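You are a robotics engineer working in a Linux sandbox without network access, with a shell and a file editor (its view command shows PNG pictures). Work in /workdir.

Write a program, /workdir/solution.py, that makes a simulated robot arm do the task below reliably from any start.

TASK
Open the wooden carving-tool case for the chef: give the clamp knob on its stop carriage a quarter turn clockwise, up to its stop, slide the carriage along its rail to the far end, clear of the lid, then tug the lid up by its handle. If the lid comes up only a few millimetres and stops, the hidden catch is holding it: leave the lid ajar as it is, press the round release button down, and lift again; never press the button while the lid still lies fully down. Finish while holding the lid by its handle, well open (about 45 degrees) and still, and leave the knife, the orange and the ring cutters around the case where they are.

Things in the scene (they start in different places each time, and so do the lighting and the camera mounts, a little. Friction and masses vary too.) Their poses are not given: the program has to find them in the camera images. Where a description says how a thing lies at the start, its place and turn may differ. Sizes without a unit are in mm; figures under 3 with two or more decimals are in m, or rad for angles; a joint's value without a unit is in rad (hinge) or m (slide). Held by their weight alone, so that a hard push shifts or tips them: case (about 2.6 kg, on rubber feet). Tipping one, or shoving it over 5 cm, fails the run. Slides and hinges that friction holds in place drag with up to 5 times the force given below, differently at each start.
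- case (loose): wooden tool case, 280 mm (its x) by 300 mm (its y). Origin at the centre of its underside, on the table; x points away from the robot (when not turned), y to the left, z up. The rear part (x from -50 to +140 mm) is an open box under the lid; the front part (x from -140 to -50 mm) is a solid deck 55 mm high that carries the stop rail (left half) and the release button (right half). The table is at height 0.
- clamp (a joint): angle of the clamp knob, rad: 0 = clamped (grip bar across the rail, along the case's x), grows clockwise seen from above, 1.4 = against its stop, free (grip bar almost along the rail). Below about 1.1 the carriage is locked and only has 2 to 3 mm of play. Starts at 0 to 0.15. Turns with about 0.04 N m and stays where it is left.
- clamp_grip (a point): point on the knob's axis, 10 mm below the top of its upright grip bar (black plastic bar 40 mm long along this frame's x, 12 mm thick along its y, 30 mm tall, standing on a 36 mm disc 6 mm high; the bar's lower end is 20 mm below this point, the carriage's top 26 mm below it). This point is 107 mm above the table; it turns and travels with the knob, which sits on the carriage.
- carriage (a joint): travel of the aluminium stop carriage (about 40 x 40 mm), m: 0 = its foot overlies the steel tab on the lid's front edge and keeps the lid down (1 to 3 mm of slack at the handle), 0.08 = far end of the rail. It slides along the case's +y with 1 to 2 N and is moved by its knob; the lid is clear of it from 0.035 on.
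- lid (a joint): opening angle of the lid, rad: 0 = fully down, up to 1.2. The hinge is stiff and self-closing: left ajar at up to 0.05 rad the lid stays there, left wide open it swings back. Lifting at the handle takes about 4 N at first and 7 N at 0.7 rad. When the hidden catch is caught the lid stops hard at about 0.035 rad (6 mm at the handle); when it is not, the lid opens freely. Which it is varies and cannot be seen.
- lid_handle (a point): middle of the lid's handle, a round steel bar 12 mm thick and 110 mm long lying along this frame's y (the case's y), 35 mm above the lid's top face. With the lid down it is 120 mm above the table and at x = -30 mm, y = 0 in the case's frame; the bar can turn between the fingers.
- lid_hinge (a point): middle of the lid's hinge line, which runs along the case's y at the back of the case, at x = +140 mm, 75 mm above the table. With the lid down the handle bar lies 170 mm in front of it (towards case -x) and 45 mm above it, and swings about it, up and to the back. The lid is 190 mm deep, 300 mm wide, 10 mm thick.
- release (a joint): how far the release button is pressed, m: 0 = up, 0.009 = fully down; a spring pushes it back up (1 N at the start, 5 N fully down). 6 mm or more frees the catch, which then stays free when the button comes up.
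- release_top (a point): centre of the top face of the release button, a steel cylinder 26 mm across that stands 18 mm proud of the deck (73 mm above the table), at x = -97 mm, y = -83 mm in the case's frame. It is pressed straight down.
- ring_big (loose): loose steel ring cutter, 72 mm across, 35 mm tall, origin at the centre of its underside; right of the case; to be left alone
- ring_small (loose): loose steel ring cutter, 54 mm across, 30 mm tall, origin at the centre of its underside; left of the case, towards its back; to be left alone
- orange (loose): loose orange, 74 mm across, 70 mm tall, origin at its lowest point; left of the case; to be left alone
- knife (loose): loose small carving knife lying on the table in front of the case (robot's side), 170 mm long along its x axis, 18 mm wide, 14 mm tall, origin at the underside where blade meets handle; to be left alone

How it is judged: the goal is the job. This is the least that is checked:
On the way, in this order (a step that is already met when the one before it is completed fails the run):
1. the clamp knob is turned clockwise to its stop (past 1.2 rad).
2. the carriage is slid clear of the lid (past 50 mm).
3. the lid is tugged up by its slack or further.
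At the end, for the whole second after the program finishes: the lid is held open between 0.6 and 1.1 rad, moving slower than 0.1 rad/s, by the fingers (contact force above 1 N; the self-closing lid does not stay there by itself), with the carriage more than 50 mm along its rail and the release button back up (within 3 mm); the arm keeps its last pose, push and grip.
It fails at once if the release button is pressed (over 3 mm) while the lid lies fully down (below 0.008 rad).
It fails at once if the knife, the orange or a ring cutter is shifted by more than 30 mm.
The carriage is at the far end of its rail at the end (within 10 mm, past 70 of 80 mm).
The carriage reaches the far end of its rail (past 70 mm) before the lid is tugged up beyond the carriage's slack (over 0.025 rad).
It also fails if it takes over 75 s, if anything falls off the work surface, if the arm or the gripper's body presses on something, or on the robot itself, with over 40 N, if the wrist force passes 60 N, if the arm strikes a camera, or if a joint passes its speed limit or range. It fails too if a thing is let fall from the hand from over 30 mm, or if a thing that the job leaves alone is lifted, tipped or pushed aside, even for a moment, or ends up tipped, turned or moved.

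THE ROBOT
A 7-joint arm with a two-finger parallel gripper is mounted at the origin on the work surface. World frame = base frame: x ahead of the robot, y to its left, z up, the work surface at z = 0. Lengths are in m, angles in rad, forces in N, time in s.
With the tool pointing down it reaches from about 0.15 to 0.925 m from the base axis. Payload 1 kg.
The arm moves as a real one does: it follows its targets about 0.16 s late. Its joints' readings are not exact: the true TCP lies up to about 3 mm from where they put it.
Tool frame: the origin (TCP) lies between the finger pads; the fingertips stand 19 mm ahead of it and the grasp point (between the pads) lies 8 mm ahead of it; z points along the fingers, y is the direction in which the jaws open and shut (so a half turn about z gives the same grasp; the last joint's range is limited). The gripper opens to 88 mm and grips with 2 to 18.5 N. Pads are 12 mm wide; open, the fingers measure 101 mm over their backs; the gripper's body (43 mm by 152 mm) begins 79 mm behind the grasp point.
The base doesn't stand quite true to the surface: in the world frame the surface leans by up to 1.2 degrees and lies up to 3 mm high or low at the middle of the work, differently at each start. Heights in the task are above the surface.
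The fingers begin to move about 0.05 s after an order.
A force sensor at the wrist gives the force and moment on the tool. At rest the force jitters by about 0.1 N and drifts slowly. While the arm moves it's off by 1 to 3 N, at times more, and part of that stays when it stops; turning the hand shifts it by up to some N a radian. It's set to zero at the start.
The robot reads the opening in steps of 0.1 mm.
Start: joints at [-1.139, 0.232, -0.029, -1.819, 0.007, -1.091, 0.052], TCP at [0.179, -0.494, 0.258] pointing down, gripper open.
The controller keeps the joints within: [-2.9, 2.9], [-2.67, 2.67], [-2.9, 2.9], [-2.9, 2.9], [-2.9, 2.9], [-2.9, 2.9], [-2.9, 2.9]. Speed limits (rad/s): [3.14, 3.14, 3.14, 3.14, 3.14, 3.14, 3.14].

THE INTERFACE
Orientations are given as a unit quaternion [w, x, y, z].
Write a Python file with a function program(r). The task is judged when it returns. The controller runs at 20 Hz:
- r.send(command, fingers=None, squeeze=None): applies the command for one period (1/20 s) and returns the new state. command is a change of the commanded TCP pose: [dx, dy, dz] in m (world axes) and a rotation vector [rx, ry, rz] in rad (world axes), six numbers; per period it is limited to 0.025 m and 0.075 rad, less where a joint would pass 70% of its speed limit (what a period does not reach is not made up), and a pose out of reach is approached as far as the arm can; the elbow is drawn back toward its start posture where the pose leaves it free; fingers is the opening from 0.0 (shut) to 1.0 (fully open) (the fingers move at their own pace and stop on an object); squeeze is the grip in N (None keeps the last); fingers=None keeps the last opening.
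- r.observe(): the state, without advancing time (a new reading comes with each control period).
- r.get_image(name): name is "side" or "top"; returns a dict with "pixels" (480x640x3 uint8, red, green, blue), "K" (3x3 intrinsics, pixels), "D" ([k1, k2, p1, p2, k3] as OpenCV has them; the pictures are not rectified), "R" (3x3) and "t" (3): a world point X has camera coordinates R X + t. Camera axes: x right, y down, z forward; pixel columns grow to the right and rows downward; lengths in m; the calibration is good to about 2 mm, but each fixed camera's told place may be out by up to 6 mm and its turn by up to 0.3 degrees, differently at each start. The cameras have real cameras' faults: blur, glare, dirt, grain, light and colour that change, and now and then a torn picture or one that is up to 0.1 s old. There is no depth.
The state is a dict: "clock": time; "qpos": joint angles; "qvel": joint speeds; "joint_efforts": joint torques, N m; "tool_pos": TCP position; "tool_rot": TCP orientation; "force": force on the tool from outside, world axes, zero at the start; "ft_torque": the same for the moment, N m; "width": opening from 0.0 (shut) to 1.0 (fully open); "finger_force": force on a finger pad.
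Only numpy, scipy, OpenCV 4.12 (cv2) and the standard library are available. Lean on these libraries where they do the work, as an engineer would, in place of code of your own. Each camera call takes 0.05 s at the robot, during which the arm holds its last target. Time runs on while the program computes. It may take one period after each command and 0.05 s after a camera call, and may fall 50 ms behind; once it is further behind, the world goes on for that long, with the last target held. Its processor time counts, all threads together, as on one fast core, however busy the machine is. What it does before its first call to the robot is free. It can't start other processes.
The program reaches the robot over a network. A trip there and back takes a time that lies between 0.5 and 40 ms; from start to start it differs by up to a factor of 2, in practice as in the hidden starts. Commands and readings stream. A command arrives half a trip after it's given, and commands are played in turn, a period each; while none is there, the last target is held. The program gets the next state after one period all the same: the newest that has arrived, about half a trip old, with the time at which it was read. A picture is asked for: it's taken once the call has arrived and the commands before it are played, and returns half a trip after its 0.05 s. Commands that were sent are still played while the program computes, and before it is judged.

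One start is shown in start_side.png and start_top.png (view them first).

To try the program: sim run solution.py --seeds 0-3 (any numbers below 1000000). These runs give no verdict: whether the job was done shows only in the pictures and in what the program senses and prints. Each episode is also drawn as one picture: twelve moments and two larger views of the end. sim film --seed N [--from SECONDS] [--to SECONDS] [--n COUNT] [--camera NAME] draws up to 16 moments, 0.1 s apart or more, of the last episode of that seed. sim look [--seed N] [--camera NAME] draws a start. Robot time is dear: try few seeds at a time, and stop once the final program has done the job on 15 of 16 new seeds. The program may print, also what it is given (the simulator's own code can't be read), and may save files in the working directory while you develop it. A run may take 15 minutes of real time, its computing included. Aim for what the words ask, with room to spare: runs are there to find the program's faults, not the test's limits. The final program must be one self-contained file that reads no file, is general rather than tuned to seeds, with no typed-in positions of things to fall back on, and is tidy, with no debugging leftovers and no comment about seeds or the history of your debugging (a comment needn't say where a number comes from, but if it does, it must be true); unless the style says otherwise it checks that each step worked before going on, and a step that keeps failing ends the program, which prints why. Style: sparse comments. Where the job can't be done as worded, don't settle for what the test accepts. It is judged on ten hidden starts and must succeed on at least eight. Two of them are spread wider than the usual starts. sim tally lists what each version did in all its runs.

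View /workdir/start_side.png

View /workdir/start_top.png

```bash
cd /workdir; ls -la; sim --help; nproc; python3 -V
```

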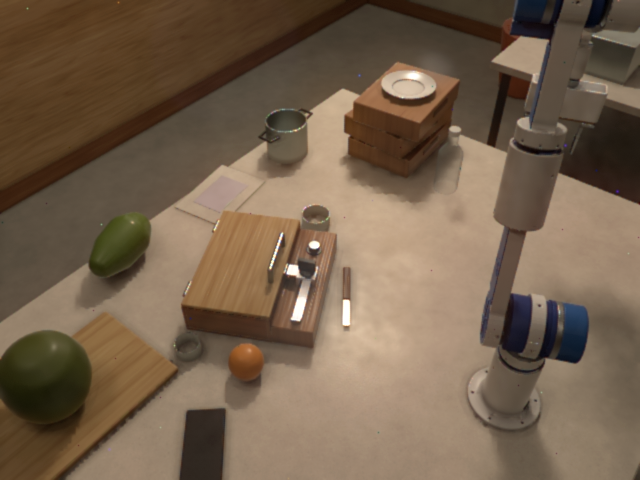

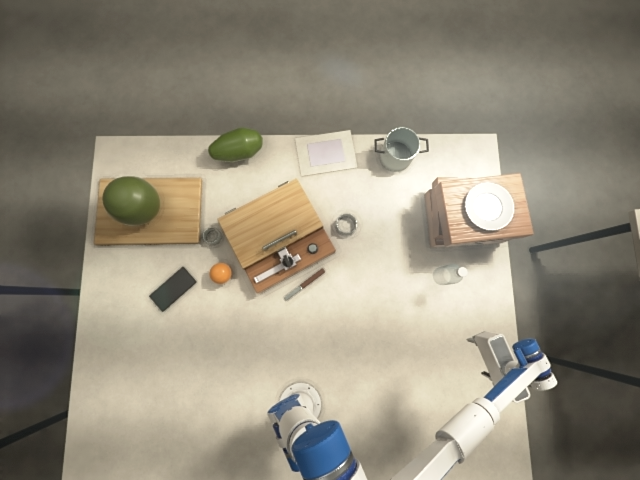

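```text
total 644
drwxr-xr-x  3 agent agent   4096 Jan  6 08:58 .
drwxr-xr-x 23 root  root    4096 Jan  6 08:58 ..
drwxr-xr-x  2 agent agent   4096 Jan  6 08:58 pics
-rw-r--r--  1 agent agent 317096 Jan  1  1970 start_side.png
-rw-r--r--  1 agent agent 326644 Jan  1  1970 start_top.png
usage: sim [-h] {run,look,film,tally} ...

positional arguments:
  {run,look,film,tally}

options:
  -h, --help            show this help message and exit
4
Python 3.13.15
```

```bash
cd /workdir; for c in run look film tally; do sim $c --help; done; ls pics; python3 -c "import cv2,scipy,numpy;print(cv2.__version__,scipy.__version__,numpy.__version__)"; pip list 2>/dev/null
python3 -c "
import cv2
a=cv2.imread('start_side.png')[190:370,160:380];b=cv2.imread('start_top.png')[165:315,195:378]
cv2.imwrite('z.png',np.vstack([cv2.resize(a,(1100,900),interpolation=cv2.INTER_CUBIC),cv2.resize(b,(1100,900),interpolation=cv2.INTER_CUBIC)])) if (np:=__import__('numpy')) else 0"
```

View /workdir/z.png

```text
usage: sim run [-h] [--seeds SEEDS] [--film] program

positional arguments:
  program

options:
  -h, --help     show this help message and exit
  --seeds SEEDS
  --film
usage: sim look [-h] [--seed SEED] [--camera CAMERA]

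options:
  -h, --help       show this help message and exit
  --seed SEED
  --camera CAMERA
usage: sim film [-h] [--seed SEED] [--from START] [--to STOP] [--n N]
                [--camera CAMERA]

options:
  -h, --help       show this help message and exit
  --seed SEED
  --from START
  --to STOP
  --n N
  --camera CAMERA
usage: sim tally [-h] [program]

positional arguments:
  program

options:
  -h, --help  show this help message and exit
4.12.0 1.16.1 2.3.5
```

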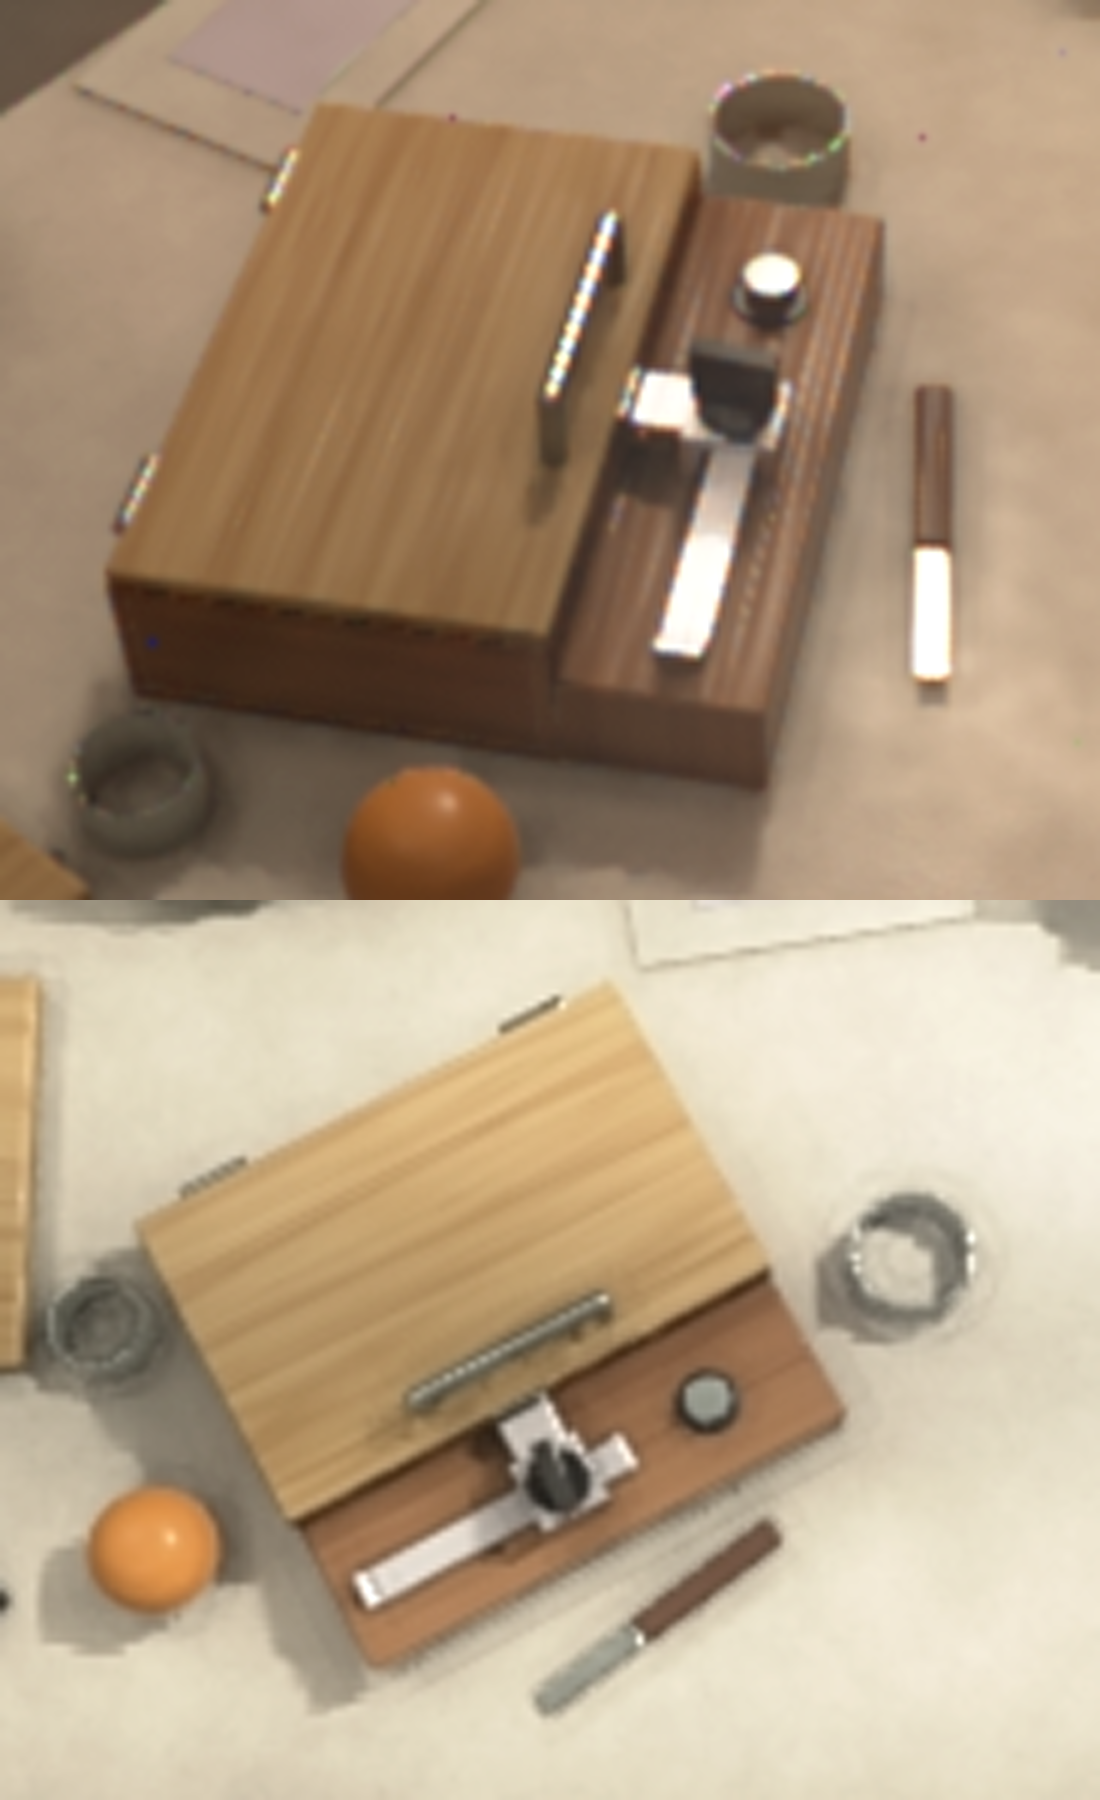

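```bash
cd /workdir; mkdir -p data; cat > cap.py <<'E'
import numpy as np, pickle, time, os
def program(r):
    s=r.observe()
    d={'s':s,'side':[r.get_image('side') for _ in range(3)],'top':[r.get_image('top') for _ in range(3)]}
    n=len(os.listdir('/workdir/data'))
    fn='/workdir/data/c%d.pkl'%time.time_ns()
    pickle.dump(d,open(fn,'wb'))
    print(fn,s)
    for c in('side','top'):
        i=d[c][0];print(c,i['K'][0],i['D'],-np.array(i['R']).T@i['t'])
E
time sim run cap.py --seeds 0-7; ls data pics
```

```text
seed 0: ran (1.78 s)
  peaks (forces smoothed over 0.04 s; joint_speed as a share of its limit): {'wrist_N': 0.01, 'joint_speed': 0.0}
  printed:
    /workdir/data/c1799226167885381210.pkl {'clock': 0.0, 'qpos': array([-1.13950818,  0.23150532, -0.02860315, -1.8194357 ,  0.00759419,
           -1.09107967,  0.05212503]), 'qvel': array([-0.0024937 , -0.00128803, -0.0020814 ,  0.00028132,  0.00150129,
            0.00369737,  0.0001586 ]), 'joint_efforts': array([-6.98208087e-02, -1.30962317e+01, -3.79046825e-01,  6.65989066e+00,
           -2.24028042e-01,  3.31546395e-02,  5.62128565e-03]), 'tool_pos': array([ 0.17899772, -0.49345629,  0.25748064]), 'tool_rot': array([-1.60057376e-04,  8.18793284e-01, -5.74088429e-01, -9.17983057e-05]), 'force': array([0., 0., 0.]), 'ft_torque': array([-0.00403979, -0.00261309, -0.00607649]), 'finger_force': 0.0, 'width': 0.9992056286881523}
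    side [606.           0.         311.15333333] [0. 0. 0. 0. 0.] [-0.1163821   0.68182637  1.04422748]
    top [348.12   0.   328.36] [0. 0. 0. 0. 0.] [ 0.33091642 -0.11000546  1.21957975]
seed 1: ran (1.84 s)
  peaks (forces smoothed over 0.04 s; joint_speed as a share of its limit): {'wrist_N': 0.01, 'joint_speed': 0.0}
  printed:
    /workdir/data/c1799226168354399676.pkl {'clock': 0.0, 'qpos': array([-1.13951076,  0.23152083, -0.02864889, -1.81945146,  0.00758306,
           -1.09102426,  0.05209312]), 'qvel': array([-0.00201285, -0.00039834,  0.00221971,  0.00289694,  0.00154842,
            0.00101051,  0.00077269]), 'joint_efforts': array([ 1.56483016e-01, -1.31665976e+01, -2.52998123e-01,  6.64764394e+00,
           -2.01260096e-01,  3.23812098e-02,  5.48745335e-03]), 'tool_pos': array([ 0.17897414, -0.49347031,  0.2574676 ]), 'tool_rot': array([-1.44708724e-04,  8.18790370e-01, -5.74092590e-01, -8.69629665e-05]), 'force': array([0., 0., 0.]), 'ft_torque': array([ 0.00599634, -0.01371934,  0.00405901]), 'finger_force': 0.0, 'width': 0.9992056286881523}
    side [606.           0.         311.15333333] [0. 0. 0. 0. 0.] [-0.09974881  0.70888239  1.0568766 ]
    top [348.12   0.   328.36] [0. 0. 0. 0. 0.] [ 0.33352999 -0.08449678  1.24155436]
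seed 2: ran (1.77 s)
  peaks (forces smoothed over 0.04 s; joint_speed as a share of its limit): {'wrist_N': 0.01, 'joint_speed': 0.0}
  printed:
    /workdir/data/c1799226167801168730.pkl {'clock': 0.0, 'qpos': array([-1.13946597,  0.23216664, -0.02860983, -1.82031544,  0.00758542,
           -1.09102449,  0.05210415]), 'qvel': array([ 0.0016129 ,  0.00092545,  0.00169774, -0.00313156,  0.00150677,
            0.00228407,  0.00017708]), 'joint_efforts': array([-1.22624501e-01, -1.08035295e+01, -4.14992638e-01,  5.87418915e+00,
           -2.26360047e-01,  3.35031634e-02, -9.74810718e-04]), 'tool_pos': array([ 0.17885869, -0.49309301,  0.25677799]), 'tool_rot': array([-5.40147266e-04,  8.18808667e-01, -5.74065799e-01, -7.30131890e-04]), 'force': array([0., 0., 0.]), 'ft_torque': array([ 0.00151016,  0.00787859, -0.00429097]), 'finger_force': 0.0, 'width': 0.9992056286881523}
    side [606.           0.         311.15333333] [0. 0. 0. 0. 0.] [-0.12467002  0.69677574  1.07692035]
    top [348.12   0.   328.36] [0. 0. 0. 0. 0.] [ 0.32004614 -0.0861451   1.24214322]
seed 3: ran (1.84 s)
  peaks (forces smoothed over 0.04 s; joint_speed as a share of its limit): {'wrist_N': 0.01, 'joint_speed': 0.0}
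  printed:
    /workdir/data/c1799226168528707601.pkl {'clock': 0.0, 'qpos': array([-1.13947327,  0.23151297, -0.02860831, -1.82031419,  0.00763227,
           -1.09075258,  0.05210881]), 'qvel': array([ 5.70482364e-05,  1.15220892e-03, -2.07052545e-04, -1.53708664e-03,
           -6.65731031e-05, -5.89731223e-04, -1.69909182e-04]), 'joint_efforts': array([-2.12799036e-01, -1.33290230e+01, -5.07395862e-01,  5.81786186e+00,
           -2.34722530e-01,  2.06260096e-02,  6.86044861e-03]), 'tool_pos': array([ 0.17888696, -0.49314058,  0.2571186 ]), 'tool_rot': array([-3.20772936e-04,  8.18799709e-01, -5.74079116e-01, -3.20933806e-04]), 'force': array([0., 0., 0.]), 'ft_torque': array([-0.00399082, -0.00554796, -0.0084838 ]), 'finger_force': 0.0, 'width': 0.9992056286881523}
    side [606.           0.         311.15333333] [0. 0. 0. 0. 0.] [-0.15760114  0.71133807  1.02194849]
    top [348.12   0.   328.36] [0. 0. 0. 0. 0.] [ 0.31281532 -0.09284339  1.23759286]
seed 4: ran (1.77 s)
  peaks (forces smoothed over 0.04 s; joint_speed as a share of its limit): {'wrist_N': 0.01, 'joint_speed': 0.0}
  printed:
    /workdir/data/c1799226174351798386.pkl {'clock': 0.0, 'qpos': array([-1.13950469,  0.232176  , -0.0286372 , -1.82030128,  0.00758826,
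           -1.09079371,  0.05207393]), 'qvel': array([-0.0006631 , -0.00116892, -0.0013579 ,  0.00041756,  0.00087902,
           -0.00029289, -0.00015938]), 'joint_efforts': array([ 1.29245165e-01, -1.09740320e+01, -2.90716757e-01,  5.83826411e+00,
           -2.10091882e-01,  2.83216495e-02, -2.48274916e-03]), 'tool_pos': array([ 0.17885337, -0.49316615,  0.25677933]), 'tool_rot': array([-4.75918213e-04,  8.18798306e-01, -5.74080752e-01, -6.31256512e-04]), 'force': array([0., 0., 0.]), 'ft_torque': array([ 0.01575796, -0.01131803,  0.01692225]), 'finger_force': 0.0, 'width': 0.9992056286881523}
    side [606.           0.         311.15333333] [0. 0. 0. 0. 0.] [-0.08901098  0.68434768  1.06939151]
    top [348.12   0.   328.36] [0. 0. 0. 0. 0.] [ 0.32867316 -0.09456756  1.24705885]
seed 5: ran (1.82 s)
  peaks (forces smoothed over 0.04 s; joint_speed as a share of its limit): {'wrist_N': 0.01, 'joint_speed': 0.0}
  printed:
    /workdir/data/c1799226174201188348.pkl {'clock': 0.0, 'qpos': array([-1.13948156,  0.2321449 , -0.02862273, -1.82034284,  0.00760858,
           -1.09107357,  0.05206873]), 'qvel': array([-0.00109325, -0.00207433,  0.00063375,  0.0003308 ,  0.0005912 ,
           -0.00289634, -0.0009293 ]), 'joint_efforts': array([-1.03732468e-01, -1.07276421e+01, -3.87510437e-01,  5.88276039e+00,
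           -2.29188544e-01,  3.78418898e-02,  8.12329298e-03]), 'tool_pos': array([ 0.17883887, -0.49307007,  0.25677786]), 'tool_rot': array([-5.62367839e-04,  8.18807608e-01, -5.74067264e-01, -7.48461368e-04]), 'force': array([0., 0., 0.]), 'ft_torque': array([-0.00133173,  0.00356462,  0.00571412]), 'finger_force': 0.0, 'width': 0.9992056286881523}
    side [606.           0.         311.15333333] [0. 0. 0. 0. 0.] [-0.13375315  0.68622246  1.06540737]
    top [348.12   0.   328.36] [0. 0. 0. 0. 0.] [ 0.32339686 -0.09512964  1.22839472]
seed 6: ran (1.83 s)
  peaks (forces smoothed over 0.04 s; joint_speed as a share of its limit): {'wrist_N': 0.01, 'joint_speed': 0.0}
  printed:
    /workdir/data/c1799226174241580847.pkl {'clock': 0.0, 'qpos': array([-1.13952455,  0.23150018, -0.0286438 , -1.81944557,  0.0075637 ,
           -1.09101851,  0.05209713]), 'qvel': array([ 5.50672274e-05, -1.33594336e-03, -5.21304562e-04, -1.39668195e-04,
            5.12665841e-04,  1.16570309e-03,  2.21372240e-04]), 'joint_efforts': array([ 1.12700162e-01, -1.31097382e+01, -2.77044777e-01,  6.65466376e+00,
           -2.15531095e-01,  3.77600631e-02,  1.24038146e-03]), 'tool_pos': array([ 0.17896725, -0.49347777,  0.25748127]), 'tool_rot': array([-1.29652351e-04,  8.18789261e-01, -5.74094177e-01, -7.73672984e-05]), 'force': array([0., 0., 0.]), 'ft_torque': array([0.00693262, 0.00252285, 0.00321539]), 'finger_force': 0.0, 'width': 0.9992056286881523}
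    side [606.           0.         311.15333333] [0. 0. 0. 0. 0.] [-0.10157339  0.69029794  1.06034257]
    top [348.12   0.   328.36] [0. 0. 0. 0. 0.] [ 0.36770133 -0.10430444  1.23648915]
seed 7: ran (1.77 s)
  peaks (forces smoothed over 0.04 s; joint_speed as a share of its limit): {'wrist_N': 0.01, 'joint_speed': 0.0}
  printed:
    /workdir/data/c1799226174406523765.pkl {'clock': 0.0, 'qpos': array([-1.13949374,  0.23151791, -0.02861538, -1.82034879,  0.00761116,
           -1.09106326,  0.05209604]), 'qvel': array([ 2.16972375e-04, -7.09835347e-05,  2.38568095e-03, -2.40953789e-03,
            1.24729786e-03,  2.16006038e-03, -6.85901521e-04]), 'joint_efforts': array([-1.77975157e-01, -1.30845326e+01, -4.59119305e-01,  5.88251584e+00,
           -2.35059147e-01,  2.71873106e-02,  6.10302159e-03]), 'tool_pos': array([ 0.1788299 , -0.49305557,  0.25710289]), 'tool_rot': array([-4.04950434e-04,  8.18798191e-01, -5.74081121e-01, -4.74794173e-04]), 'force': array([0., 0., 0.]), 'ft_torque': array([-0.00846246,  0.00566719,  0.01535276]), 'finger_force': 0.0, 'width': 0.9992056286881523}
    side [606.           0.         311.15333333] [0. 0. 0. 0. 0.] [-0.14507889  0.67197591  1.06062428]
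    top [348.12   0.   328.36] [0. 0. 0. 0. 0.] [ 0.29833956 -0.1151233   1.22098004]
8 run
data:
c1799226167801168730.pkl
c1799226167885381210.pkl
c1799226168354399676.pkl
c1799226168528707601.pkl
c1799226174201188348.pkl
c1799226174241580847.pkl
c1799226174351798386.pkl
c1799226174406523765.pkl

pics:

real	0m12.689s
user	0m0.026s
sys	0m0.004s
```

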